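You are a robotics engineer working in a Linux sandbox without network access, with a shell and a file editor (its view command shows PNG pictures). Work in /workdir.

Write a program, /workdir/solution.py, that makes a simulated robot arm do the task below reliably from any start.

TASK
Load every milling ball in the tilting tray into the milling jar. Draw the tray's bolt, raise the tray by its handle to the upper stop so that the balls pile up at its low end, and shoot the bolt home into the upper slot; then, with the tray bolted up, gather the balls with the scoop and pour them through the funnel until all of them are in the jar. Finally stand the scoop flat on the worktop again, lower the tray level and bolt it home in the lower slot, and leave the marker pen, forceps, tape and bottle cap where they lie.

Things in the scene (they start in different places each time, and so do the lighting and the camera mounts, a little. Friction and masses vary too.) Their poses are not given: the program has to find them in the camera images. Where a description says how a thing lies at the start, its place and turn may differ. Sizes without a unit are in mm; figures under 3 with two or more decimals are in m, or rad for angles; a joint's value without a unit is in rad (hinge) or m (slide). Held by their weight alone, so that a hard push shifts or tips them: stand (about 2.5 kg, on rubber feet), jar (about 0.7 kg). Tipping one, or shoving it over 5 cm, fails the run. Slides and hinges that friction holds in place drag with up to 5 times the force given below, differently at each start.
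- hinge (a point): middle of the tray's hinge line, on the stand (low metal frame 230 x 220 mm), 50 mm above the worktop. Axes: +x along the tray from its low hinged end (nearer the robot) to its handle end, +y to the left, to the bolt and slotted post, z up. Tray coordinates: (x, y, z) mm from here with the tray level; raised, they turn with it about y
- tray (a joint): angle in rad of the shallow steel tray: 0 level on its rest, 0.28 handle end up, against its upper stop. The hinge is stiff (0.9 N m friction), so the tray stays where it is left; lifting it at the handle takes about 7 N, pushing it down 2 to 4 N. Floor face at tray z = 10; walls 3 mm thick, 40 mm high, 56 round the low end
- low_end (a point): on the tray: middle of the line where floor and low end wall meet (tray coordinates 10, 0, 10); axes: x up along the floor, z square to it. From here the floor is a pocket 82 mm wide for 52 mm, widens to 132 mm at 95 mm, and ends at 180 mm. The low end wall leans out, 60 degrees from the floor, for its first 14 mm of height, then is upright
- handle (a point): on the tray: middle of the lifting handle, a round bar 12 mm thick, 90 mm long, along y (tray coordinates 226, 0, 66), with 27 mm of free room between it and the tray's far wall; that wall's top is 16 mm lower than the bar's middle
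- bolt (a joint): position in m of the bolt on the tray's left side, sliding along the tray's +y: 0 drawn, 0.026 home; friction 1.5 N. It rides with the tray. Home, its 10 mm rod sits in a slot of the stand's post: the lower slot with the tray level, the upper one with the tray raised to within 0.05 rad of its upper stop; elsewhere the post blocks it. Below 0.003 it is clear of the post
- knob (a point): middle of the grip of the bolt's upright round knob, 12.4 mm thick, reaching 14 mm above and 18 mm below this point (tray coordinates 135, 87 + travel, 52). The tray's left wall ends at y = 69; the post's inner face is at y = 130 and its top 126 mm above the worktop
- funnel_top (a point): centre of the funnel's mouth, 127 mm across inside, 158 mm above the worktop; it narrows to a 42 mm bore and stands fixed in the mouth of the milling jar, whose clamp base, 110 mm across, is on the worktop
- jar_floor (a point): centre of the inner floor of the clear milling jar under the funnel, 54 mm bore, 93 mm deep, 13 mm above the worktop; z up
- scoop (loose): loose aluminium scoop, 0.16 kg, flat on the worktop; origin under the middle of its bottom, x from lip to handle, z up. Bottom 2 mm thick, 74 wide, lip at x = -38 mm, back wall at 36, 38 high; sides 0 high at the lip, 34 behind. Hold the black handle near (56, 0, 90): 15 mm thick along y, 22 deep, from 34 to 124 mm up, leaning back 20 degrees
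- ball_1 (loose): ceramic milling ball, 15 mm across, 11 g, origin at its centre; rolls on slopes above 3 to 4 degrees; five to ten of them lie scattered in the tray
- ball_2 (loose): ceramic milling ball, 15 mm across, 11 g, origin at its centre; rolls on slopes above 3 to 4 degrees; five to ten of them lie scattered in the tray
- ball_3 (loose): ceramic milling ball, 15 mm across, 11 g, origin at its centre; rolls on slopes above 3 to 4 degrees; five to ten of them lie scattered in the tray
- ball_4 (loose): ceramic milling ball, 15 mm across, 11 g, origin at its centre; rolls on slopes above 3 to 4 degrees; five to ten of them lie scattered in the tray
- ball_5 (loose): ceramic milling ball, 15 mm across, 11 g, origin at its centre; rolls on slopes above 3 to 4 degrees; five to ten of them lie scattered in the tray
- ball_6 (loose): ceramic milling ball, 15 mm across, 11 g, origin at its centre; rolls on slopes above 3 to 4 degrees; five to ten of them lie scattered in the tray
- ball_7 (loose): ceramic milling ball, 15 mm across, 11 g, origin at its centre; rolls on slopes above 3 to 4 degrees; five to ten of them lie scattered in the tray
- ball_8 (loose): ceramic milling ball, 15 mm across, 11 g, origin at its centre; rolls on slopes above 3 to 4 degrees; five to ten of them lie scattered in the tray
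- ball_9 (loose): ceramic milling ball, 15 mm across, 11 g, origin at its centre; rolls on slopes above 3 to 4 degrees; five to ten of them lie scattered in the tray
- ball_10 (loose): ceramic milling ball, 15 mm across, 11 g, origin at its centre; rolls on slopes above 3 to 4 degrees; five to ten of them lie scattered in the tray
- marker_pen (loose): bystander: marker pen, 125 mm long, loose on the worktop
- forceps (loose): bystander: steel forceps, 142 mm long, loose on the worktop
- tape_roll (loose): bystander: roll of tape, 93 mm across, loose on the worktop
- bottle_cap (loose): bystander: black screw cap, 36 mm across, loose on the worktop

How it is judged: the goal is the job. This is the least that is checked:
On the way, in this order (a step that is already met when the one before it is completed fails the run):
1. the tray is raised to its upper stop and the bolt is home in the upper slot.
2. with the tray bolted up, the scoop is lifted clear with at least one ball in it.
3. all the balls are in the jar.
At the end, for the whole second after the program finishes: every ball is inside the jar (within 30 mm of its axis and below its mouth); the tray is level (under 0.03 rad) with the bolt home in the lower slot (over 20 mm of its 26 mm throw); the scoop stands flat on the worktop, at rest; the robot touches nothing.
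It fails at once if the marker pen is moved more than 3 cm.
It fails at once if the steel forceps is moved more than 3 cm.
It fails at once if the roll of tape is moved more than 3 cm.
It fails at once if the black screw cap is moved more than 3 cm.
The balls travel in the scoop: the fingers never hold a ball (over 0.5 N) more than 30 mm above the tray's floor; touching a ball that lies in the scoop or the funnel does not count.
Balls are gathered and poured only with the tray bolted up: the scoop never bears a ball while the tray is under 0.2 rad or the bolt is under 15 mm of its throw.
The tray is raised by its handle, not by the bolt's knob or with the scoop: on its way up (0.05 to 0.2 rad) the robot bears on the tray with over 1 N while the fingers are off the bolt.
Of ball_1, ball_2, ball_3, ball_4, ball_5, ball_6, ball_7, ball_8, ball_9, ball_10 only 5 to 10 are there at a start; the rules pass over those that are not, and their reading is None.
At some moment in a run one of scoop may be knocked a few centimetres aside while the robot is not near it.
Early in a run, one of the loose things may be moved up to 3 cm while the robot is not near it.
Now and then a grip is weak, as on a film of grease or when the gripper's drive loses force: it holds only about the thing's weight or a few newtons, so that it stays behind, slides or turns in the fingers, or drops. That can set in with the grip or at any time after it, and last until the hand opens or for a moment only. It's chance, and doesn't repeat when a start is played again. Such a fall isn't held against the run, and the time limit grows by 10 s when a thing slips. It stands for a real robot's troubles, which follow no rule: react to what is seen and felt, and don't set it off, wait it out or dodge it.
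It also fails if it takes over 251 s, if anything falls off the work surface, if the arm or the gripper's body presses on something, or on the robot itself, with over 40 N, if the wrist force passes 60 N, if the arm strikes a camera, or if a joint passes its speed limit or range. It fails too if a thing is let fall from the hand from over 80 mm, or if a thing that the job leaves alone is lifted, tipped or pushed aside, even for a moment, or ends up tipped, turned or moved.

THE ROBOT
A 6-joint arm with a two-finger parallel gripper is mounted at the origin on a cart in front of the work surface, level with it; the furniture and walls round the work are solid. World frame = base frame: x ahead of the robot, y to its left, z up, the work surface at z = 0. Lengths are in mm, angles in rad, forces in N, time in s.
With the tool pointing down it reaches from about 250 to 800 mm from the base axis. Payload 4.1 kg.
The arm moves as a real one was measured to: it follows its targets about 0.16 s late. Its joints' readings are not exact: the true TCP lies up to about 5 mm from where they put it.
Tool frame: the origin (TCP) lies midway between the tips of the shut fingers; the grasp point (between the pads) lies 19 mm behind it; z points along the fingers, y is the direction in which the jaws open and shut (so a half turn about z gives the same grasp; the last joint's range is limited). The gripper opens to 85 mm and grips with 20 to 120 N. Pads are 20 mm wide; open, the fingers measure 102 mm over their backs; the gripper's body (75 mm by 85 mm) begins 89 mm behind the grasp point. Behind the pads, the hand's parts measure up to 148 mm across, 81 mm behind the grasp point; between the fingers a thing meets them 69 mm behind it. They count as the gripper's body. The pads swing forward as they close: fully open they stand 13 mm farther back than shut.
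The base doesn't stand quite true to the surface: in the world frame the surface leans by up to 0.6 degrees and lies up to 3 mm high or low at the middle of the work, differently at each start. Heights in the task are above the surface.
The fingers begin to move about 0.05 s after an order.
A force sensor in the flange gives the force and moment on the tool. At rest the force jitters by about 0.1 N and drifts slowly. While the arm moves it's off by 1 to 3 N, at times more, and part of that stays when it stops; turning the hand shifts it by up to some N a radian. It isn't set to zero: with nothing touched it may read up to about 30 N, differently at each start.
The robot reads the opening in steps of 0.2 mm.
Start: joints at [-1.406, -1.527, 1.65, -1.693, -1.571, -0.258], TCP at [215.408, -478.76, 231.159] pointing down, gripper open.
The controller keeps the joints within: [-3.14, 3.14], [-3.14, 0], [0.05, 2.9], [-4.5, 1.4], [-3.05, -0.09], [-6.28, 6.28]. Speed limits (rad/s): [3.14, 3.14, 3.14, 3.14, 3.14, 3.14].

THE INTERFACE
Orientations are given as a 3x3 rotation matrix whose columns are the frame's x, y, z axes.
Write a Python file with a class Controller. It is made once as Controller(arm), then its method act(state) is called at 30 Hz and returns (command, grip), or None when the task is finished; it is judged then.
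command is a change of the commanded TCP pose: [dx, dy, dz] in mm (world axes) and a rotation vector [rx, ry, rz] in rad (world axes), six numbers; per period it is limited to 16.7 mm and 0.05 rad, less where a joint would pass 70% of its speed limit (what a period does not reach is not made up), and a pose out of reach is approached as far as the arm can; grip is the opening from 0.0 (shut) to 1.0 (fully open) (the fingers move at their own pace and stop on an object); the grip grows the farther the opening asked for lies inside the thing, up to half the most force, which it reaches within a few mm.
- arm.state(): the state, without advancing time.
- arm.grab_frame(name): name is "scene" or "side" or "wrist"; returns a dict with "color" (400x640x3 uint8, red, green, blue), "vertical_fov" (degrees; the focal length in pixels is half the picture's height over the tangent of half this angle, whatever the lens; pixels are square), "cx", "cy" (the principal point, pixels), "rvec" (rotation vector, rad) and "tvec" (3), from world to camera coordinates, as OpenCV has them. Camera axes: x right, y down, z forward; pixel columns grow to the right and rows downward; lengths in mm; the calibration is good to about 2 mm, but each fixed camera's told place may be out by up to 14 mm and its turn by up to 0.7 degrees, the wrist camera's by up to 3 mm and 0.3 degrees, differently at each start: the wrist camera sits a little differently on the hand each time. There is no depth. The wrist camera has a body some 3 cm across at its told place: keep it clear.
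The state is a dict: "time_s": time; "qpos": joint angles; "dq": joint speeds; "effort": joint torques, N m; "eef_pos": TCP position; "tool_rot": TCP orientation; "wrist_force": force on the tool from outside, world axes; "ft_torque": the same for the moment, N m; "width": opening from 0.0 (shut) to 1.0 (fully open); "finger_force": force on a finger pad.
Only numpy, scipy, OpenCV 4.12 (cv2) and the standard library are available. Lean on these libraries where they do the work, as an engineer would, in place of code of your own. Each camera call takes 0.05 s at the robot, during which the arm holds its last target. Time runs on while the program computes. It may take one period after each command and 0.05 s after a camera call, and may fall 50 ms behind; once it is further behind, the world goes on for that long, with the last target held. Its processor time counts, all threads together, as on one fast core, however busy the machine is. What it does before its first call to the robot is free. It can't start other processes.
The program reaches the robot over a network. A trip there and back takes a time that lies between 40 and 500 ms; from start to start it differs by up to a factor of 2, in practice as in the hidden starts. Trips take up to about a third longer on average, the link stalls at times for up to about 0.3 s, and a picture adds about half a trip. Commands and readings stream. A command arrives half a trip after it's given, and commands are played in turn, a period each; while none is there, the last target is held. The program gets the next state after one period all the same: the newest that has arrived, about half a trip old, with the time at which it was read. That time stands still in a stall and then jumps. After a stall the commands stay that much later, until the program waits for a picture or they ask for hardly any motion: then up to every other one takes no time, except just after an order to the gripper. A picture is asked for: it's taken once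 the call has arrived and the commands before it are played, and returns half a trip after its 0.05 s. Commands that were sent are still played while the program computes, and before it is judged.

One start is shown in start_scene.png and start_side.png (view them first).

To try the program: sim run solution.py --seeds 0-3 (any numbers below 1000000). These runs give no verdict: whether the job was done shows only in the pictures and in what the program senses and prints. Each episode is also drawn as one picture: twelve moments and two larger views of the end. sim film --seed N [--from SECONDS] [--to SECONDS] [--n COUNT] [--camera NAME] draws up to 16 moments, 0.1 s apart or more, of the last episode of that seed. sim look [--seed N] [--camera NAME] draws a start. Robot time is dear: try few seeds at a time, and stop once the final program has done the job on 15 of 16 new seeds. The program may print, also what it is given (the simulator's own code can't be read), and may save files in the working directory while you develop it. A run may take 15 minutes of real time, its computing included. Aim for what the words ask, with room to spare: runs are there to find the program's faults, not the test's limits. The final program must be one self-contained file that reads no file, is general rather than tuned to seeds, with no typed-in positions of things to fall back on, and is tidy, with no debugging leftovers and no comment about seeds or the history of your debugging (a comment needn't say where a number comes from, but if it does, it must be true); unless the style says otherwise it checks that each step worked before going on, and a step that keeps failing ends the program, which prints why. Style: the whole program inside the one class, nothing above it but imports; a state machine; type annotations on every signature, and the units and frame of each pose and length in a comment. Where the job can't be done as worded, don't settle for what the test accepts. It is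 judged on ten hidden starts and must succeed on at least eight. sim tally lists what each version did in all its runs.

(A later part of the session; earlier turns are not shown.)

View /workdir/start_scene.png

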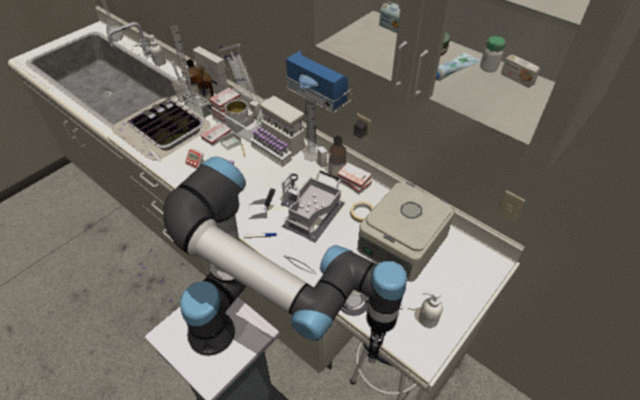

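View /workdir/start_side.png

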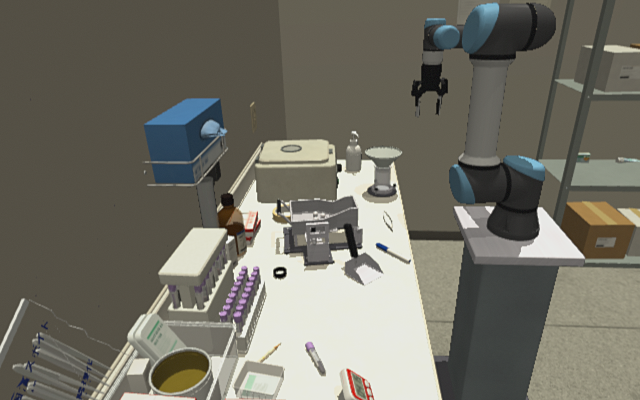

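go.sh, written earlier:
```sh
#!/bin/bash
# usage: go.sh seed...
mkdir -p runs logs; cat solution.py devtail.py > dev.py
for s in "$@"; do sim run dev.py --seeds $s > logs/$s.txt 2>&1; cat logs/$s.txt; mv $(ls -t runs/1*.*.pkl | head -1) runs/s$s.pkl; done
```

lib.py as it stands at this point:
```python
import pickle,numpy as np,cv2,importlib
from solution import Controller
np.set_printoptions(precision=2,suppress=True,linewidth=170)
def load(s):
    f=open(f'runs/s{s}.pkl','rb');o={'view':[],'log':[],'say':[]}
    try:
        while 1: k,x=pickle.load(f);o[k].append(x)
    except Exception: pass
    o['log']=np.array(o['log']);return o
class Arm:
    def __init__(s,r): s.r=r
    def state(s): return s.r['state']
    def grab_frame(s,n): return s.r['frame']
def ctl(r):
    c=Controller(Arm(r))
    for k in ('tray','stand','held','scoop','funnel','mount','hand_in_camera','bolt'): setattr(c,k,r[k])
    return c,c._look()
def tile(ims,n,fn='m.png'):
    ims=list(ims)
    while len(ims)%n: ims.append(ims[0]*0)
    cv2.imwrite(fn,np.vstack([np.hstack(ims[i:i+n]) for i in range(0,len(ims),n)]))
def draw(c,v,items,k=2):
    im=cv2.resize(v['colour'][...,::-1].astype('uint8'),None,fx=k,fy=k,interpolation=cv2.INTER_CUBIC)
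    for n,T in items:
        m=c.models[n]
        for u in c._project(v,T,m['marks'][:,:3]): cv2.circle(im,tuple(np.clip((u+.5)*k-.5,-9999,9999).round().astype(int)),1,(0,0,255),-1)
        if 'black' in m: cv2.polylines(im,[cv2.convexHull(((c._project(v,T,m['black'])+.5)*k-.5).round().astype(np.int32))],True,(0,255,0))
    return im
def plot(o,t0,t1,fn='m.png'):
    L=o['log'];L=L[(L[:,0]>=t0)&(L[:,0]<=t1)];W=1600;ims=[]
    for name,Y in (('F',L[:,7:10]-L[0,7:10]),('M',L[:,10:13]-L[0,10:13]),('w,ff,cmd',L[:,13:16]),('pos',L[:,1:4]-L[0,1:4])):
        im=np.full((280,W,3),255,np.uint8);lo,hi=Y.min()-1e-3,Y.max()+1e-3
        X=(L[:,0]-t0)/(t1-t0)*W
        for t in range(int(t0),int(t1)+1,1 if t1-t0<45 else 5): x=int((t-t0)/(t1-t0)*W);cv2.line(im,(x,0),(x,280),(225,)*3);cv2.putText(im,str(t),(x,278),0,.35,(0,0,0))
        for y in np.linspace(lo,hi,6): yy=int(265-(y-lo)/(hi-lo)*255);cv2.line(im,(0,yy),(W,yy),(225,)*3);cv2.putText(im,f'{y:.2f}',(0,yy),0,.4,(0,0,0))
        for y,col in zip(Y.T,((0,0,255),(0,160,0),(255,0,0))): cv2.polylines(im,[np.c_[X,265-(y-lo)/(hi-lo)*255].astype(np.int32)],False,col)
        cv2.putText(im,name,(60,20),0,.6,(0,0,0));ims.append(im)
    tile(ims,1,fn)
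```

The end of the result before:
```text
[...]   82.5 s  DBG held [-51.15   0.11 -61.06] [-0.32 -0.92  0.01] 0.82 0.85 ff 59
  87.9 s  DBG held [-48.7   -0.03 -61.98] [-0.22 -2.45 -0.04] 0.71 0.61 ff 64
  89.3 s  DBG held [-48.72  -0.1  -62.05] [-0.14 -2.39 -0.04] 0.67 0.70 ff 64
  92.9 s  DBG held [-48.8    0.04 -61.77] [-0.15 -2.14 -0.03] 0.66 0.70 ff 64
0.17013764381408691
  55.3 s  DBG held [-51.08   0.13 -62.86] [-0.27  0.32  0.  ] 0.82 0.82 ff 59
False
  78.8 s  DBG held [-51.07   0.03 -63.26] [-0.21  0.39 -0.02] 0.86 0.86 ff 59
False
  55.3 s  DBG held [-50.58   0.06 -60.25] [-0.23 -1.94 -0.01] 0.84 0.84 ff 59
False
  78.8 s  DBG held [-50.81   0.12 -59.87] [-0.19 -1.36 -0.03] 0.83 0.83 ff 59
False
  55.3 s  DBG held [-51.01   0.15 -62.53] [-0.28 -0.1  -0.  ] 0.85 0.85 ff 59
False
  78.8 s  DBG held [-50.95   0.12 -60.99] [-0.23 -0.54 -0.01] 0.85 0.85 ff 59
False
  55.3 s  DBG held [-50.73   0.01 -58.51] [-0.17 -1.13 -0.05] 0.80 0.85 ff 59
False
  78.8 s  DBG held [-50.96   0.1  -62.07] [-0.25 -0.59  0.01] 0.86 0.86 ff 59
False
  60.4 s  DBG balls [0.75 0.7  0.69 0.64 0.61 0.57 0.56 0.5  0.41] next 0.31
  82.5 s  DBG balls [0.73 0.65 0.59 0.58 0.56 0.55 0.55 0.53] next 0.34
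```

```bash
cd /workdir; time ./go.sh 8 10 11 20 | cut -c1-150
```

```text
seed 8: ran (85.85 s, 0.64 s of it while the program computed)
  peaks (forces smoothed over 0.04 s; joint_speed as a share of its limit): {'wrist_N': 15.79, 'joint_speed': 0.49}
  printed:
       0.0 s  survey
      10.2 s  DBG tray [451.57  56.67  48.5 ] [4.15 0.01 0.  ] 0.77
      10.2 s  DBG funnel [ 444.03 -304.01   -1.45] [-2.37 -0.01 -0.07] 0.85
      10.2 s  DBG scoop [425.25 367.78  -2.88] [-1.86 -0.05  0.04] 0.89
      16.1 s  DBG balls [0.78 0.78 0.76 0.72 0.7  0.63 0.54] next 0.18
      16.1 s  inspect_tray
      17.0 s  tray at 0.002 rad, bolt at 23.4 mm
      17.0 s  draw_bolt
      24.6 s  inspect_tray
      25.9 s  tray at -0.000 rad, bolt at 0.8 mm
      25.9 s  swing_tray
      35.3 s  inspect_tray
      36.6 s  tray at 0.279 rad, bolt at 1.0 mm
      36.6 s  shoot_bolt
      44.7 s  inspect_tray
      45.9 s  tray at 0.253 rad, bolt at 27.6 mm
      45.9 s  draw_bolt
      53.3 s  inspect_tray
      54.5 s  tray at 0.250 rad, bolt at 1.2 mm
      54.5 s  swing_tray
      63.1 s  inspect_tray
      64.5 s  tray at 0.233 rad, bolt at 1.1 mm
      64.5 s  swing_tray
      73.0 s  inspect_tray
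      74.4 s  tray at 0.236 rad, bolt at 1.1 mm
      74.4 s  swing_tray
      82.9 s  inspect_tray
      84.2 s  tray at 0.235 rad, bolt at 1.1 mm
      84.2 s  giving up at swing_tray: it keeps failing
seed 8 drawn, picture: /workdir/pics/film_19_8.png
1 run
seed 10: ran (131.48 s, 1.82 s of it while the program computed)
  peaks (forces smoothed over 0.04 s; joint_speed as a share of its limit): {'wrist_N': 22.07, 'joint_speed': 0.54}
  printed:
       0.0 s  survey
       9.8 s  DBG tray [446.2  -58.48  51.34] [ 3.75  0.   -0.03] 0.91
       9.8 s  DBG funnel [502.52 301.85  -0.55] [-1.14 -0.03  0.07] 0.71
       9.8 s  DBG scoop [ 451.35 -229.05    0.85] [ 6.47 -0.06 -0.03] 0.85
      15.5 s  DBG balls [0.78 0.73 0.69 0.66 0.66 0.61 0.61] next 0.21
      15.5 s  inspect_tray
      16.3 s  tray at -0.001 rad, bolt at 26.8 mm
      16.3 s  draw_bolt
      23.7 s  inspect_tray
      25.0 s  tray at -0.001 rad, bolt at 0.9 mm
      25.0 s  swing_tray
      34.8 s  inspect_tray
      36.2 s  tray at 0.271 rad, bolt at 1.1 mm
      36.2 s  shoot_bolt
      44.1 s  inspect_tray
      45.3 s  tray at 0.263 rad, bolt at 27.2 mm
      45.3 s  find_scoop
      50.0 s  DBG scoop [ 479.76 -175.32    3.55] [16.81  0.02 -0.02] 0.81
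      50.0 s  the scoop has moved
      50.0 s  find_scoop
      53.9 s  DBG scoop [ 480.44 -175.45    1.24] [17.38 -0.02 -0.03] 0.85
      53.9 s  DBG scoop [597.4  -77.4  103.79] [  4.03 -15.1   -0.06] 0.27
      55.4 s  take_scoop
      57.6 s  DBG held [-55.09   0.31 -62.42] [-0.18  0.75  0.07] 0.71 0.74 ff 60
      58.9 s  DBG held [-54.98   0.26 -61.99] [-0.27  0.7   0.1 ] 0.70 0.74 ff 59
      58.9 s  inspect_pocket
      61.7 s  DBG held [-54.7    0.33 -62.99] [-0.43  0.37  0.11] 0.79 0.77 ff 59
      61.7 s  DBG balls [0.84 0.76 0.76 0.66 0.66 0.37 0.36] next 0.30
      61.7 s  7 balls at the low end
      61.7 s  gather
      69.6 s  DBG floor 4.7 wall 9.8
      73.5 s  DBG held [-54.6    0.35 -62.68] [-0.44  0.24  0.1 ] 0.74 0.76 ff 59
      73.5 s  pour
      77.6 s  DBG held [-54.57   0.26 -61.73] [-0.43  0.22  0.07] 0.81 0.86 ff 59
      77.6 s  DBG balls [0.66 0.64 0.63 0.62 0.59 0.59 0.49] next 0.01
      77.6 s  7 balls in the scoop
      85.1 s  DBG held [-51.43  -0.23 -63.55] [-0.19 -1.9  -0.02] 0.83 0.86 ff 65
      85.1 s  DBG balls [] next 0.07
      85.1 s  DBG balls [] next 0.17
      85.1 s  DBG balls [] next 0.16
      85.1 s  inspect_pocket
      89.0 s  DBG held [-51.72  -0.19 -63.46] [-0.21 -1.79 -0.04] 0.76 0.77 ff 65
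      89.0 s  DBG balls [] next 0.14
      89.0 s  0 balls at the low end
      89.0 s  park_scoop
      92.4 s  DBG held [-51.81  -0.28 -63.29] [-0.09 -1.71 -0.06] 0.72 0.78 ff 65
      97.2 s  DBG scoop [ 481.23 -174.97    2.81] [17.25  0.01 -0.  ] 0.82
     100.5 s  inspect_tray
     100.8 s  tray at 0.263 rad, bolt at 27.2 mm
     100.8 s  draw_bolt
     108.2 s  inspect_tray
     109.3 s  tray at 0.255 rad, bolt at 1.1 mm
     109.3 s  swing_tray
     118.9 s  inspect_tray
     120.5 s  tray at -0.000 rad, bolt at 0.9 mm
     120.5 s  shoot_bolt
     128.6 s  inspect_tray
     129.9 s  tray at -0.002 rad, bolt at 27.2 mm
     129.9 s  done: counted 7 balls in the tray and 7 poured
seed 10 drawn, picture: /workdir/pics/film_20_10.png
1 run
seed 11: ran (158.39 s, 2.23 s of it while the program computed)
  peaks (forces smoothed over 0.04 s; joint_speed as a share of its limit): {'wrist_N': 23.98, 'joint_speed': 0.49}
  printed:
       0.0 s  survey
      10.0 s  DBG tray [445.55  71.83  46.27] [17.68 -0.09 -0.  ] 0.92
      10.0 s  DBG funnel [ 396.41 -201.81   -4.26] [ 2.66 -0.02  0.04] 0.86
      10.0 s  DBG scoop [381.96 246.29  -6.17] [-176.79    0.08    0.01] 0.83
      16.2 s  DBG balls [0.55 0.51 0.51 0.5  0.49 0.38 0.37] next 0.26
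      16.2 s  inspect_tray
      17.0 s  tray at -0.002 rad, bolt at 24.0 mm
      17.0 s  draw_bolt
      24.6 s  inspect_tray
      25.9 s  tray at -0.007 rad, bolt at 1.3 mm
      25.9 s  swing_tray
      34.8 s  inspect_tray
      36.2 s  tray at 0.267 rad, bolt at 0.8 mm
      36.2 s  shoot_bolt
      44.3 s  inspect_tray
      45.5 s  tray at 0.264 rad, bolt at 27.1 mm
      45.5 s  find_scoop
      50.2 s  DBG scoop [365.29 275.94  -5.95] [172.7    0.01   0.01] 0.83
      51.7 s  take_scoop
      54.0 s  DBG held [-53.63  -0.17 -62.16] [ 0.1  -0.03 -0.01] 0.69 0.68 ff 59
      55.5 s  DBG held [-54.     0.03 -61.16] [0.01 0.27 0.06] 0.70 0.70 ff 58
      55.5 s  inspect_pocket
      60.9 s  DBG held [-54.16  -0.01 -60.43] [0.05 0.29 0.03] 0.84 0.84 ff 58
      60.9 s  DBG balls [0.77 0.7  0.61 0.45] next 0.29
      60.9 s  4 balls at the low end
      60.9 s  gather
      69.3 s  DBG floor 3.7 wall 9.2
      73.2 s  DBG held [-54.46   0.   -59.63] [-0.07  0.6   0.05] 0.86 0.86 ff 58
      73.2 s  pour
      76.5 s  DBG held [-54.48   0.39 -58.43] [-0.26  0.67  0.14] 0.84 0.80 ff 58
      76.5 s  DBG balls [0.72 0.61 0.58 0.5  0.45] next 0.28
      76.5 s  5 balls in the scoop
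      84.0 s  DBG held [-52.09   0.43 -59.35] [-0.33 -0.84  0.16] 0.88 0.87 ff 65
      84.0 s  DBG balls [] next 0.23
      84.0 s  DBG balls [] next 0.31
      84.0 s  DBG balls [] next 0.30
      84.0 s  inspect_pocket
      87.2 s  DBG held [-51.74   0.15 -60.17] [-0.26 -1.13  0.08] 0.80 0.84 ff 64
      87.2 s  DBG balls [] next 0.30
      87.2 s  0 balls at the low end
      87.2 s  gather
      94.9 s  DBG floor 5.2 wall 9.1
      98.8 s  DBG held [-52.17   0.12 -61.18] [-0.3  -0.85  0.07] 0.85 0.83 ff 65
      98.8 s  pour
     102.2 s  DBG held [-52.07   0.37 -59.54] [-0.32 -0.87  0.1 ] 0.84 0.84 ff 65
     102.2 s  DBG balls [] next 0.30
     102.2 s  0 balls in the scoop
     109.7 s  DBG held [-52.1    0.42 -59.45] [-0.37 -0.82  0.14] 0.88 0.86 ff 65
     109.7 s  DBG balls [] next 0.25
     109.7 s  DBG balls [] next 0.29
     109.7 s  DBG balls [] next 0.28
     109.7 s  inspect_pocket
     113.0 s  DBG held [-51.78   0.16 -60.15] [-0.29 -1.07  0.08] 0.81 0.83 ff 64
     113.0 s  DBG balls [] next 0.32
     113.0 s  0 balls at the low end
     113.0 s  park_scoop
     119.2 s  DBG held [-52.36   0.41 -59.54] [-0.32 -0.63  0.14] 0.74 0.72 ff 65
     123.8 s  DBG scoop [366.07 276.8   -3.51] [173.32   0.     0.01] 0.78
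     126.9 s  inspect_tray
     127.2 s  tray at 0.267 rad, bolt at 27.0 mm
     127.2 s  draw_bolt
     134.9 s  inspect_tray
     136.1 s  tray at 0.262 rad, bolt at 0.9 mm
     136.1 s  swing_tray
     145.5 s  inspect_tray
     147.1 s  tray at -0.007 rad, bolt at 1.4 mm
     147.1 s  shoot_bolt
     155.3 s  inspect_tray
     156.8 s  tray at -0.007 rad, bolt at 27.6 mm
     156.8 s  done: counted 7 balls in the tray and 5 poured
seed 11 drawn, picture: /workdir/pics/film_21_11.png
1 run
seed 20: ran (163.19 s, 2.28 s of it while the program computed)
  peaks (forces smoothed over 0.04 s; joint_speed as a share of its limit): {'wrist_N': 18.16, 'joint_speed': 0.51}
  printed:
       0.0 s  survey
      10.3 s  DBG tray [462.35 110.53  49.66] [-14.67  -0.13  -0.07] 0.76
      10.3 s  DBG funnel [ 428.35 -334.59    3.08] [-0.25 -0.   -0.04] 0.86
      10.3 s  DBG scoop [371.59 447.2   -5.65] [-47.55  -0.09   0.03] 0.78
      15.9 s  DBG balls [0.79 0.76 0.67 0.63 0.6  0.6  0.54 0.52 0.51 0.5  0.49 0.4 ] next 0.14
      15.9 s  inspect_tray
      16.8 s  tray at 0.004 rad, bolt at 25.6 mm
      16.8 s  draw_bolt
      24.4 s  inspect_tray
      25.7 s  tray at 0.004 rad, bolt at 1.6 mm
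      25.7 s  swing_tray
      35.8 s  inspect_tray
      37.3 s  tray at 0.273 rad, bolt at 1.8 mm
      37.3 s  shoot_bolt
      45.4 s  inspect_tray
      46.6 s  tray at 0.264 rad, bolt at 28.3 mm
      46.6 s  find_scoop
      52.3 s  DBG scoop [369.42 445.45  -0.72] [-47.47  -0.09   0.04] 0.89
      53.9 s  take_scoop
      56.3 s  DBG held [-54.57   0.03 -65.43] [0.09 0.46 0.06] 0.76 0.76 ff 60
      57.7 s  DBG held [-53.82   0.07 -65.79] [0.01 0.05 0.08] 0.85 0.85 ff 59
      57.7 s  inspect_pocket
      61.4 s  DBG held [-53.42   0.42 -66.4 ] [-0.14 -0.    0.16] 0.78 0.77 ff 59
      61.4 s  DBG balls [0.78 0.75 0.69 0.64 0.58 0.58 0.56] next 0.28
      61.4 s  7 balls at the low end
      61.4 s  gather
      69.8 s  DBG floor 2.5 wall 10.3
      73.7 s  DBG held [-53.97   0.23 -65.75] [-0.08  0.47  0.16] 0.88 0.88 ff 59
      73.7 s  pour
      77.7 s  DBG held [-53.87   0.08 -62.45] [0.06 0.6  0.18] 0.77 0.75 ff 59
      77.7 s  DBG balls [0.66 0.65 0.63 0.58 0.58 0.51] next 0.32
      77.7 s  6 balls in the scoop
      85.4 s  DBG held [-50.25  -0.25 -63.76] [ 0.17 -1.66  0.11] 0.75 0.76 ff 65
      85.4 s  DBG balls [] next 0.05
      85.4 s  DBG balls [] next 0.10
      85.4 s  DBG balls [] next 0.08
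      85.4 s  inspect_pocket
      89.3 s  DBG held [-50.     0.1  -68.12] [ 0.11 -1.82  0.17] 0.78 0.76 ff 65
      89.3 s  DBG balls [] next 0.11
      89.3 s  0 balls at the low end
      89.3 s  gather
      97.5 s  DBG floor 2.2 wall 10.7
     101.4 s  DBG held [-50.78  -0.04 -67.41] [ 0.16 -1.18  0.16] 0.88 0.88 ff 65
     101.4 s  pour
     105.5 s  DBG held [-50.98  -0.15 -66.47] [ 0.3  -1.28  0.2 ] 0.77 0.76 ff 65
     105.5 s  DBG balls [] next 0.18
     105.5 s  0 balls in the scoop
     113.1 s  DBG held [-50.51  -0.05 -66.36] [ 0.24 -1.79  0.22] 0.73 0.74 ff 65
     113.1 s  DBG balls [] next 0.08
     113.1 s  DBG balls [] next 0.07
     113.1 s  DBG balls [] next 0.06
     113.1 s  inspect_pocket
     117.0 s  DBG held [-49.97   0.14 -68.17] [ 0.2  -1.98  0.25] 0.79 0.79 ff 65
     117.0 s  DBG balls [] next 0.08
     117.0 s  0 balls at the low end
     117.0 s  park_scoop
     121.4 s  DBG held [-50.48  -0.12 -67.63] [ 0.29 -1.57  0.2 ] 0.78 0.77 ff 65
     127.9 s  DBG scoop [369.2  445.77  -1.98] [-47.4    0.01   0.04] 0.91
     132.3 s  inspect_tray
     132.7 s  tray at 0.259 rad, bolt at 28.4 mm
     132.7 s  draw_bolt
     139.6 s  inspect_tray
     140.8 s  tray at 0.256 rad, bolt at 1.9 mm
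     140.8 s  swing_tray
     150.4 s  inspect_tray
     152.0 s  tray at 0.007 rad, bolt at 1.3 mm
     152.0 s  shoot_bolt
     160.2 s  inspect_tray
     161.5 s  tray at 0.005 rad, bolt at 27.4 mm
     161.5 s  done: counted 12 balls in the tray and 6 poured
seed 20 drawn, picture: /workdir/pics/film_22_20.png
1 run

real	14m20.374s
user	0m0.134s
sys	0m0.059s
```

```bash
cd /workdir; sed -i "s/'hand_in_camera','bolt'): setattr(c,k,r\[k\])/'hand_in_camera','bolt','grasped'): setattr(c,k,r.get(k))/" lib.py; cat >> lib.py <<'E'
def named(o):
    out=[]
    for r in o['view']:
        t=r['state']['time_s'];n=[x for tt,x in o['say'] if tt<t and ' ' not in x]
        out.append((n[-1],r))
    return out
E
python3 -c "
from lib import *
ims=[]
for s in (10,11,20):
  N=named(load(s))
  P=[r for n,r in N if n=='inspect_pocket'];Q=[r for n,r in N if n=='pour']
  for r,b in ((N[5][1],(0,200,170,400)),(P[0],(10,110,260,375)),(P[1],(10,110,260,375)),(Q[0],(95,215,260,398))):
    c,v=ctl(r);ims.append(cv2.resize(v['colour'][b[0]:b[1],b[2]:b[3],::-1].astype('uint8'),(460,400),interpolation=cv2.INTER_CUBIC))
tile(ims,4);plot(load(8),26,84,'m2.png')"
```

View /workdir/m.png

View /workdir/m2.png

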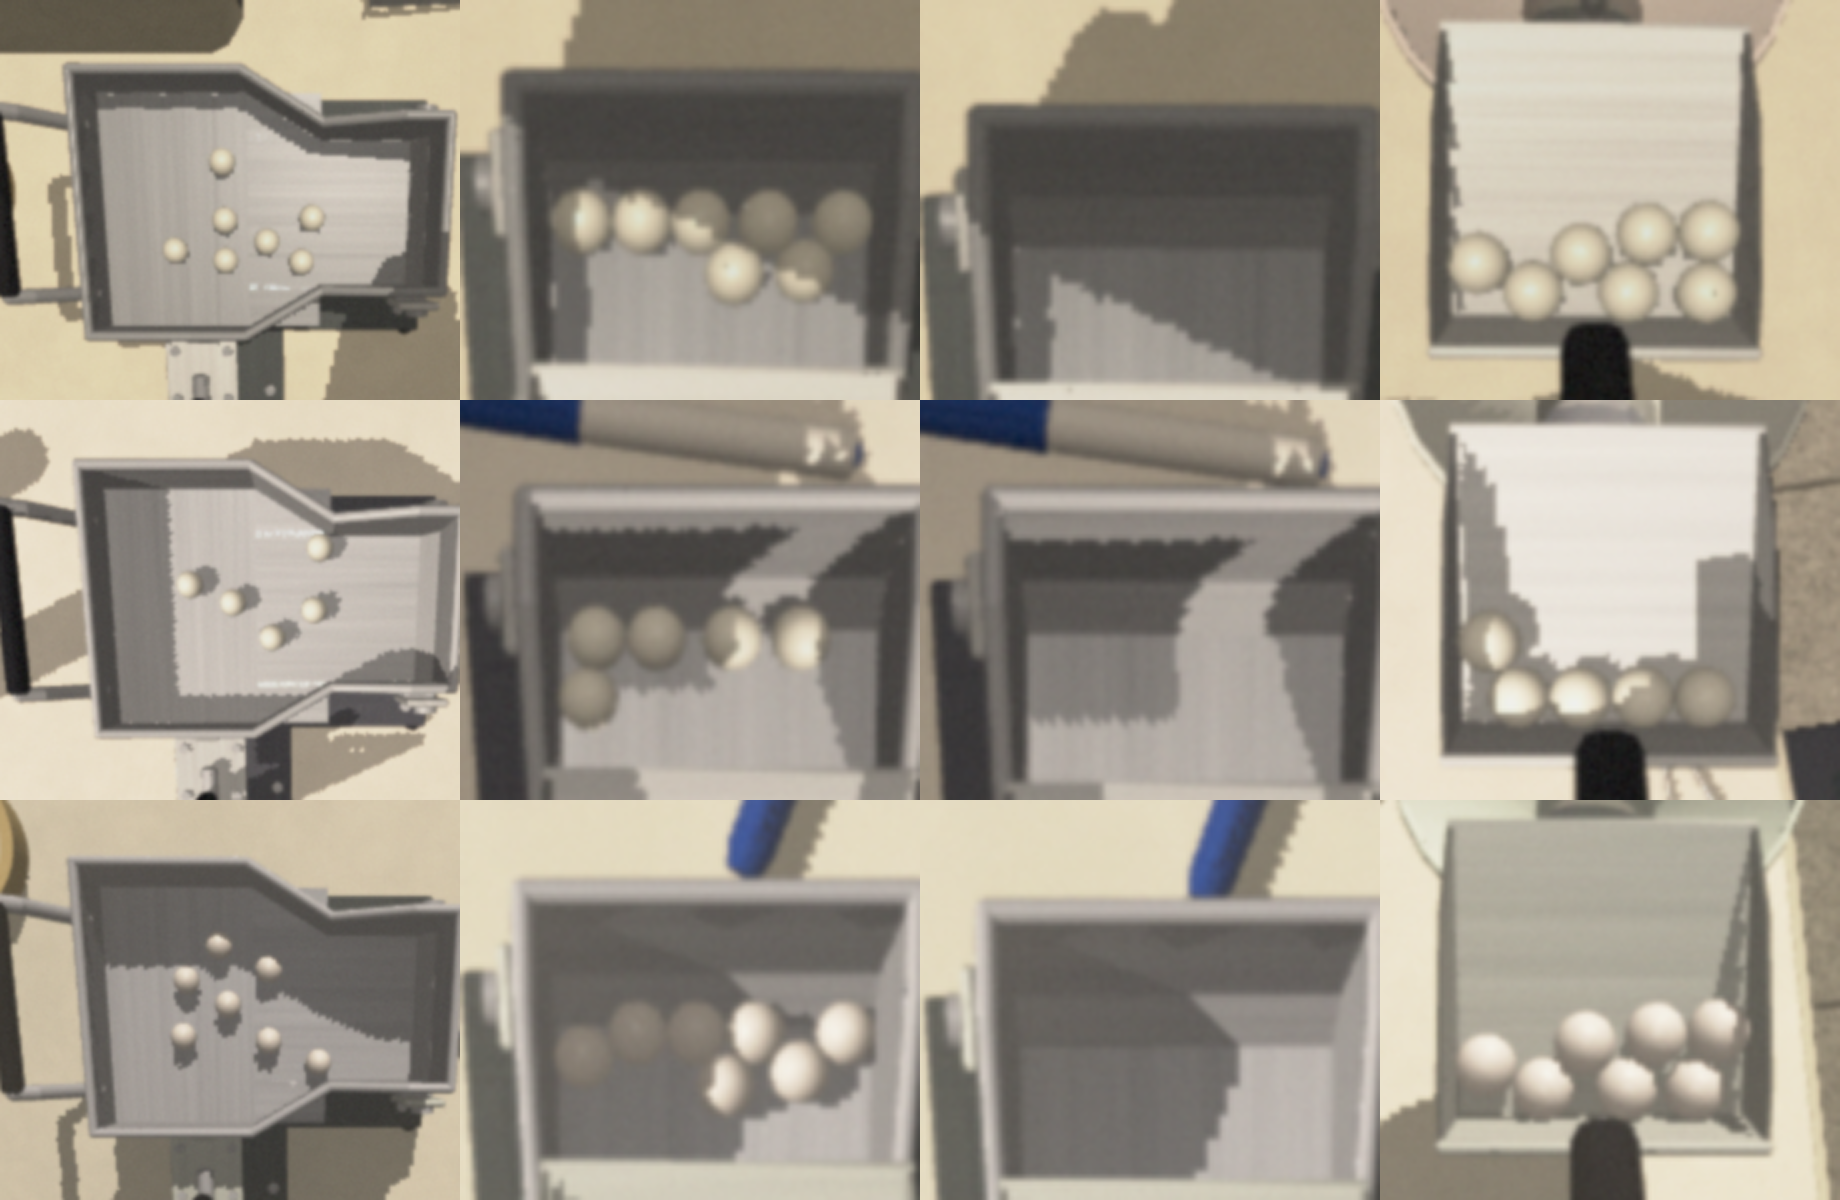

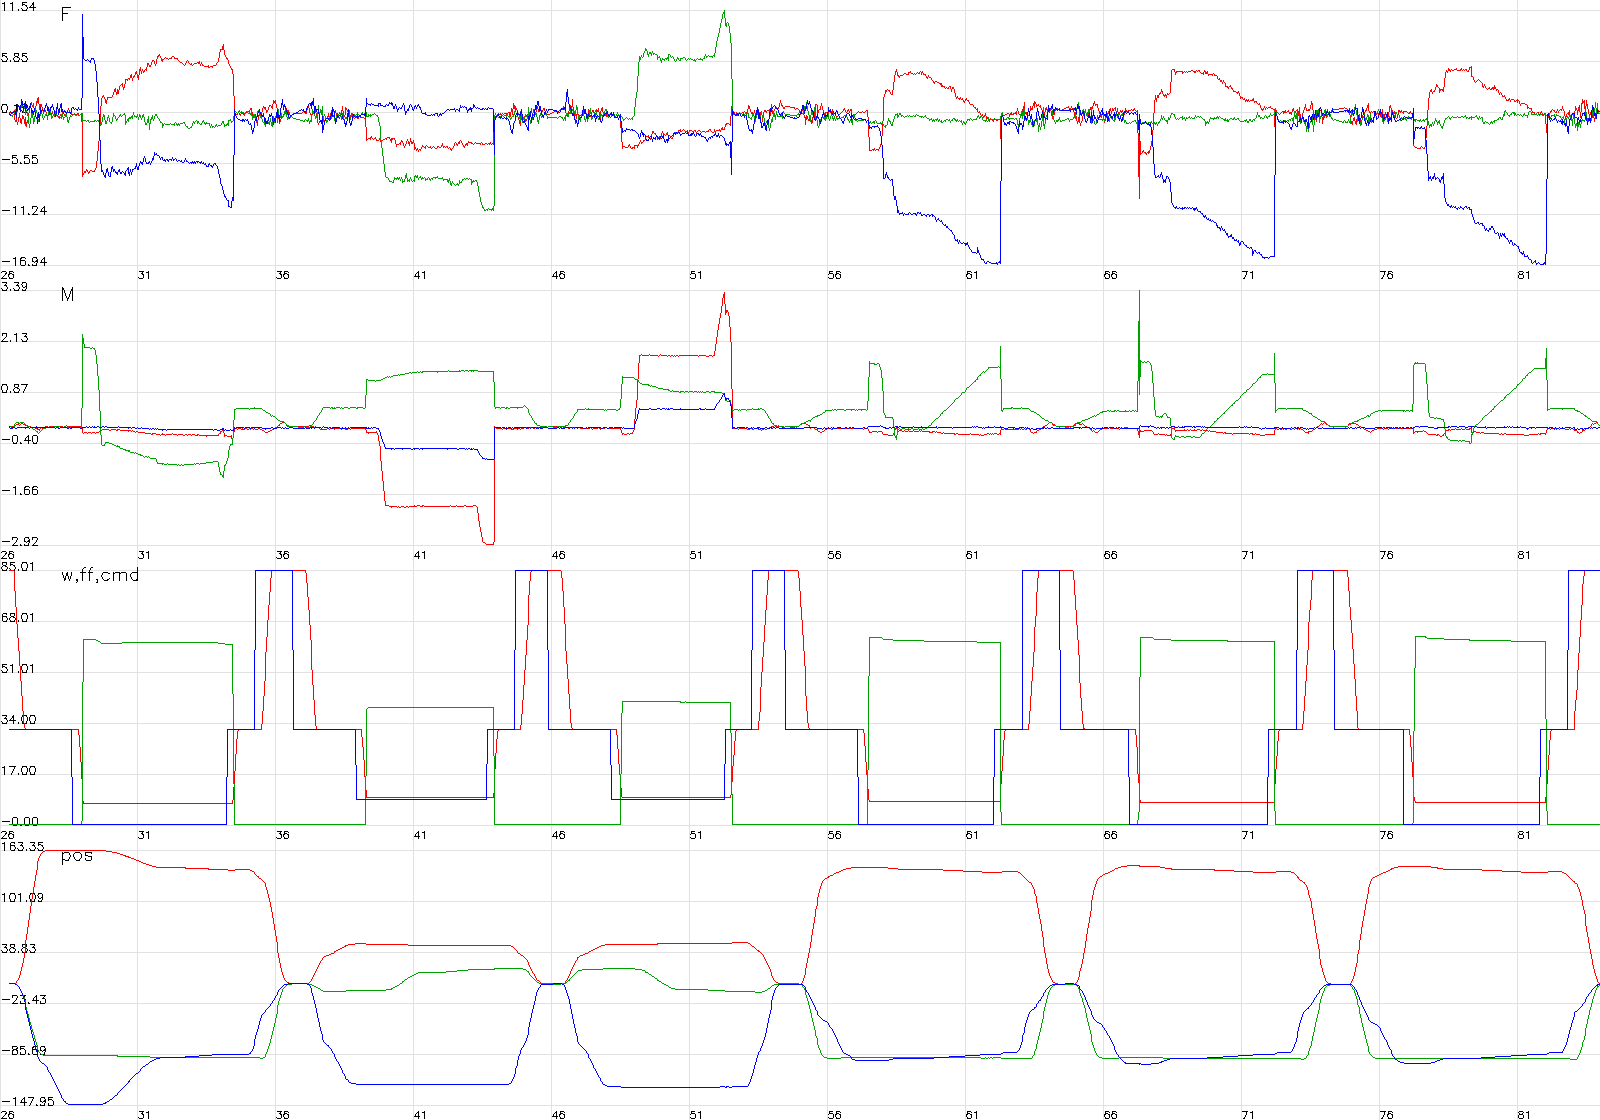

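```bash
cd /workdir; cat > ball.py <<'E'
from lib import *
def balls(self,view,frame,floor,region):
        cell, margin = 0.75, 10.5
        plane = frame @ self._pose((region[0] - margin, region[1] - margin, floor + self.BALL_RADIUS))
        size = tuple(int((region[k + 2] - region[k] + 2 * margin) / cell) for k in (0, 1))
        image = cv2.GaussianBlur(self._rectify(view, np.log(view["colour"] + 25), plane, size, cell), (0, 0), 0.7)
        warm=cv2.GaussianBlur(image[...,0]-image[...,2],(0,0),1.0)
        y, x = np.mgrid[-margin:margin + cell / 2:cell, -margin:margin + cell / 2:cell]
        bearing = np.arctan2(y, x);rr=np.hypot(x,y)
        ring = np.exp(-0.5 * ((rr - self.BALL_RADIUS + 1) / 1.3) ** 2)
        edges = np.dstack(self._directions(image, 0.003))
        sectors = [];W=[]
        for middle in np.arange(8) * np.pi / 4:
            fan=np.maximum(np.cos(bearing - middle), 0) ** 6
            weight = ring * fan
            template = -np.dstack([np.cos(2 * bearing), np.sin(2 * bearing)]) * (weight / weight.sum())[..., None]
            sectors.append(cv2.matchTemplate(edges, template.astype(np.float32), cv2.TM_CCORR))
            a=fan*(rr<6.3)*(rr>2);b=fan*(rr>8.3)*(rr<10.5)
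            W.append(cv2.matchTemplate(warm,(a/a.sum()-b/b.sum()).astype('f4'),cv2.TM_CCORR))
        S = np.sort(sectors, axis=0)[:3].mean(0);W=np.median(W,0)
        T=S+np.clip(W*6,-.3,.3);out=[]
        for _ in range(11):
            p=cv2.minMaxLoc(T)[3];out.append((T[p[::-1]],S[p[::-1]],W[p[::-1]]*10));cv2.circle(T,p,16,-1.,-1)
        return np.array(out).T
def pr(t,a): print(t,a[0],'\n'+' '*len(t),a[2])
for s,n in ((10,7),(11,5),(20,7)):
    N=named(load(s));print('==',s,n)
    for k,(nm,r) in enumerate(N):
        c,v=ctl(r)
        if k==5: pr('level ',balls(c,v,N[7][1]['tray'],10,(13,-58,182,58)))
        if nm=='inspect_pocket': pr('pocket',balls(c,v,N[k+1][1]['tray'],10,(11,-36,50,36)))
        if nm=='pour' and k<21: pr('scoop ',balls(c,v,v['hand']@N[k+1][1]['held'],2,(-30,-30,29,30)))
for s in (13,15):
    V=load(s)['view'];print('==',s,9)
    for i in (13,22): c,v=ctl(V[i]);pr('pocket',balls(c,v,V[i+1]['tray'],10,(11,-36,50,36)))
    c,v=ctl(V[19]);pr('scoop ',balls(c,v,v['hand']@c.held,2,(-30,-30,32,30)))
E
python3 ball.py
cat > t9.py <<'E'
from lib import *
for s in (8,10,11,20):
    N=named(load(s));c,v4=ctl(N[4][1]);_,v5=ctl(N[5][1]);c.mount=N[6][1]['mount'];st=N[6][1]['stand'];print(s,c.mount[:3,3],st[:3,3],np.degrees(c._angles(st)))
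    for sp in (.001,.01):
        T,q=c._fit('tray',c._upright(st),[v4,v5],(5,5,5,sp,sp,.03));print('   ',T[:3,3],np.degrees(c._angles(T)),q, (np.linalg.inv(T)@c._best_fit('knob',[T@c._pose((0,25,0))],[v4,v5],(3,5,3,1e-4,1e-4,1e-4))[0])[:3,3])
    for nm,r in N:
        if nm in('inspect_tray',):
            _,v=ctl(r);o=[]
            for sp in ((.02,1,.02,.0005,.03,.004),(3,3,3,.0005,1e-5,.004)):
                T,q=c._best_fit('tray',[st@c._pose((0,0,0),0,-a) for a in (0,.28)],[v],sp);D=np.linalg.inv(st)@T;o+=[round(-c._angles(D)[1],3),D[:3,3],round(q,2)]
            print('      ',*o)
E
python3 t9.py
```

```text
== 10 7
level  [1.08 1.05 1.   0.96 0.95 0.92 0.9  0.16 0.12 0.09 0.07] 
       [ 0.68  0.69  0.67  0.69  0.69  0.63  0.72 -0.06 -0.03 -0.    0.05]
pocket [1.14 1.06 1.06 0.96 0.96 0.67 0.66 0.27 0.11 0.1  0.01] 
       [ 0.76  0.76  0.71  0.68  0.82  0.54  0.76 -0.02 -0.02 -0.14  0.01]
scoop  [ 0.96  0.93  0.89  0.84  0.84  0.82  0.71 -0.   -0.02 -0.04 -0.05] 
       [ 0.56  0.56  0.49  0.43  0.35  0.36  0.37  0.04  0.03 -0.02 -0.  ]
scoop  [ 0.09  0.05  0.   -0.   -0.02 -0.04 -0.04 -0.05 -0.06 -0.07 -0.08] 
       [ 0.04  0.03 -0.01 -0.02  0.   -0.01 -0.01 -0.02 -0.03 -0.03 -0.02]
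pocket [ 0.12  0.1   0.09  0.09  0.05  0.05  0.03  0.03 -0.03 -0.05 -0.06] 
       [-0.02  0.01 -0.04 -0.03  0.09  0.   -0.01 -0.01 -0.02 -0.09  0.05]
== 11 5
level  [0.87 0.77 0.73 0.73 0.73 0.33 0.33 0.21 0.2  0.18 0.14] 
       [ 0.51  0.45  0.44  0.4   0.41 -0.07 -0.06 -0.   -0.   -0.12 -0.01]
pocket [ 1.07  1.    0.91  0.75  0.59  0.04  0.04  0.04  0.01  0.   -0.  ] 
       [ 0.67  0.69  0.73  0.56  0.7  -0.02 -0.01 -0.03  0.04 -0.02 -0.05]
scoop  [ 1.02  0.8   0.75  0.75  0.72  0.33  0.18  0.18  0.02 -0.01 -0.01] 
       [ 0.61  0.58  0.51  0.27  0.26  0.07  0.05  0.04  0.06 -0.02 -0.  ]
scoop  [ 0.28  0.24  0.24  0.18  0.12  0.01 -0.   -0.02 -0.02 -0.02 -0.03] 
       [ 0.08  0.03  0.06  0.04  0.03  0.08 -0.02 -0.01  0.05 -0.   -0.05]
pocket [ 0.31  0.23  0.14  0.11  0.09  0.08  0.06 -0.03 -0.03 -0.03 -0.07] 
       [ 0.02  0.    0.   -0.03 -0.   -0.01 -0.01 -0.01 -0.01  0.01 -0.01]
pocket [ 0.33  0.25  0.19  0.1   0.06  0.05  0.05  0.02 -0.02 -0.02 -0.06] 
       [ 0.02 -0.01 -0.    0.01 -0.01 -0.01 -0.03 -0.02 -0.   -0.02 -0.02]
== 20 7
level  [1.09 1.08 0.93 0.9  0.89 0.85 0.81 0.49 0.46 0.45 0.44] 
       [ 0.68  0.73  0.45  0.46  0.47  0.48  0.53 -0.09 -0.1  -0.09 -0.1 ]
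pocket [1.08 0.95 0.87 0.86 0.8  0.79 0.73 0.17 0.15 0.13 0.03] 
       [ 0.53  0.33  0.45  0.58  0.37  0.26  0.25 -0.09 -0.05 -0.04 -0.03]
scoop  [0.77 0.68 0.65 0.6  0.58 0.53 0.44 0.09 0.05 0.03 0.02] 
       [ 0.19  0.13 -0.02  0.03  0.    0.09  0.2   0.01  0.01  0.04 -0.01]
scoop  [ 0.05  0.04  0.02  0.01  0.   -0.   -0.01 -0.02 -0.02 -0.04 -0.05] 
       [ 0.    0.    0.   -0.03  0.    0.01 -0.   -0.    0.01 -0.01 -0.01]
pocket [ 0.11  0.06  0.06  0.05  0.04  0.03  0.03  0.02 -0.05 -0.05 -0.07] 
       [-0.   -0.02 -0.01 -0.02 -0.01 -0.02 -0.06 -0.02  0.02 -0.05 -0.05]
pocket [ 0.07  0.06  0.05  0.05  0.05  0.05  0.04  0.03 -0.01 -0.02 -0.06] 
       [-0.01 -0.01  0.01 -0.01 -0.02 -0.04 -0.02  0.    0.09 -0.03  0.01]
== 13 9
pocket [0.96 0.86 0.81 0.81 0.8  0.7  0.68 0.67 0.66 0.16 0.15] 
       [ 0.4   0.41  0.38  0.33  0.37  0.24  0.24  0.24  0.23 -0.04 -0.03]
pocket [0.27 0.2  0.11 0.1  0.1  0.1  0.09 0.05 0.04 0.03 0.02] 
       [-0.01 -0.01 -0.01  0.01 -0.   -0.01 -0.01  0.01  0.02 -0.02  0.02]
scoop  [ 0.8   0.76  0.69  0.69  0.63  0.62  0.6   0.56  0.51  0.03 -0.01] 
       [ 0.31  0.3   0.22  0.22 -0.02 -0.01  0.08  0.19  0.05 -0.01 -0.01]
== 15 9
pocket [0.94 0.88 0.82 0.8  0.71 0.7  0.68 0.67 0.6  0.26 0.08] 
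       [ 0.32  0.32  0.2   0.25  0.17  0.23  0.33  0.46  0.09 -0.06  0.07]
pocket [ 0.09  0.08  0.07  0.06  0.05  0.03  0.02  0.01 -0.05 -0.05 -0.06] 
       [ 0.01  0.03  0.05 -0.04  0.02  0.01 -0.03  0.03 -0.05  0.05  0.01]
scoop  [0.74 0.72 0.63 0.63 0.62 0.49 0.49 0.42 0.35 0.02 0.01] 
       [ 0.02  0.27  0.18  0.14  0.05 -0.19 -0.09 -0.23  0.01  0.01  0.02]
8 [-0.87 -0.46  0.54] [447.38  56.79  50.48] [ 4.47 -0.03  0.  ]
    [447.37  56.81  50.49] [ 4.46 -0.02  0.  ] 0.9076244235038757 [-0.22 22.85  1.09]
    [447.67  57.06  49.34] [ 4.46 -0.59  0.32] 0.9074801802635193 [-0.03 22.91  0.47]
       0.003 [ 0.   -0.17  0.  ] 0.91 -0.0 [ 0.37 -0.12  0.01] 0.93
       0.004 [ 0.   -0.23  0.  ] 0.92 -0.0 [ 0.36 -0.29  0.05] 0.94
       0.283 [-0.   -0.08 -0.  ] 0.94 0.28 [-0.08 -0.27 -0.35] 0.97
       0.28 [-0.   -0.21 -0.  ] 0.95 0.28 [ 0.05 -0.38 -0.44] 0.95
       0.274 [-0.   -0.79 -0.  ] 0.95 0.28 [ 0.37 -0.86 -0.61] 0.95
       0.264 [-0.  -0.8 -0. ] 0.93 0.28 [ 0.94 -0.98 -1.69] 0.92
       0.271 [-0.   -0.88 -0.  ] 0.83 0.28 [ 0.54 -1.08 -1.47] 0.93
       0.279 [-0.   -0.89 -0.  ] 0.7 0.28 [ 0.12 -1.19 -1.56] 0.93
10 [ 0.   -1.38 -1.79] [444.93 -55.58  52.72] [ 3.75 -0.02  0.  ]
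    [444.92 -55.58  52.73] [ 3.75 -0.02  0.  ] 0.9051693081855774 [-0.46 25.96  0.63]
    [445.17 -55.43  51.55] [ 3.78 -0.61  0.25] 0.8740156888961792 [-0.13 25.96  0.17]
       0.0 [ 0.   -0.12  0.  ] 0.91 -0.0 [ 0.34 -0.23 -0.2 ] 0.9
       -0.001 [ 0.01 -0.23  0.  ] 0.9 -0.0 [ 0.43 -0.27 -0.3 ] 0.91
       0.269 [-0.   -0.35 -0.  ] 0.94 0.28 [ 0.61 -0.39 -0.77] 0.94
       0.261 [ 0.   -0.35 -0.  ] 0.94 0.28 [ 1.02 -0.29 -1.06] 0.91
       0.261 [ 0.   -0.28 -0.  ] 0.93 0.28 [ 1.02 -0.21 -1.03] 0.89
       0.253 [ 0.   -0.19  0.  ] 0.93 0.28 [ 1.46 -0.08 -1.43] 0.89
       0.032 [ 0.   -0.63  0.  ] 0.7 -0.0 [ 1.25 -0.48 -0.19] 0.9
       0.038 [-0.   -0.89  0.  ] 0.75 -0.0 [ 1.34 -0.41 -0.27] 0.89
11 [ 0.68  1.52 -1.08] [442.06  71.53  47.33] [17.78 -0.03  0.  ]
    [442.05  71.53  47.36] [17.78 -0.03  0.  ] 0.9076605439186096 [-0.92 23.02  1.31]
    [442.52  71.74  45.2 ] [17.8  -1.03  0.14] 0.923923671245575 [-0.46 23.06  0.98]
       0.004 [ 0.   -0.24  0.  ] 0.87 -0.0 [ 0.84 -0.3  -1.18] 0.98
       0.003 [ 0.   -0.23  0.  ] 0.86 -0.0 [ 0.84 -0.29 -1.24] 0.98
       0.27 [-0.   -0.47 -0.  ] 0.97 0.28 [ 0.84 -0.52 -1.22] 0.99
       0.266 [ 0.  -0.4 -0. ] 0.94 0.28 [ 1.   -0.5  -1.28] 0.99
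       0.267 [ 0.   -0.32 -0.  ] 0.95 0.28 [ 1.01 -0.42 -1.32] 0.98
       0.261 [ 0.   -0.89 -0.  ] 0.96 0.28 [ 1.3  -1.05 -1.54] 0.97
       0.01 [ 0.01 -0.77  0.  ] 0.85 -0.0 [ 1.19 -0.93 -1.17] 0.98
       0.012 [ 0.01 -0.62  0.  ] 0.79 -0.0 [ 1.3  -0.76 -1.16] 0.99
20 [-1.59  0.64  0.65] [460.45 112.69  50.84] [-14.55  -0.03   0.  ]
    [460.45 112.73  50.85] [-14.56  -0.03   0.  ] 0.6808672547340393 [-1.06 24.74  1.28]
    [461.05 112.48  47.68] [-14.39  -1.6    0.4 ] 0.8503339290618896 [ 0.07 24.79  0.49]
       0.005 [ 0.   -0.12  0.  ] 0.92 0.0 [ 0.06 -0.06  0.56] 0.92
       0.005 [0.   0.01 0.  ] 0.93 0.0 [0.08 0.08 0.54] 0.92
       0.289 [-0.   -0.11 -0.  ] 0.9 0.28 [-0.08 -0.26 -1.28] 0.98
       0.282 [-0.   -0.17 -0.  ] 0.89 0.28 [ 0.32 -0.41 -1.56] 0.96
       0.278 [-0.   -0.41 -0.  ] 0.9 0.28 [ 0.48 -0.52 -1.66] 0.96
       0.269 [-0.   -0.47 -0.  ] 0.92 0.28 [ 1.   -0.69 -1.93] 0.94
       0.017 [ 0.01 -0.79  0.  ] 0.79 0.0 [ 0.75 -0.83  0.69] 0.94
       0.011 [ 0.01 -0.87  0.  ] 0.82 0.0 [ 0.77 -0.79  0.59] 0.93
```

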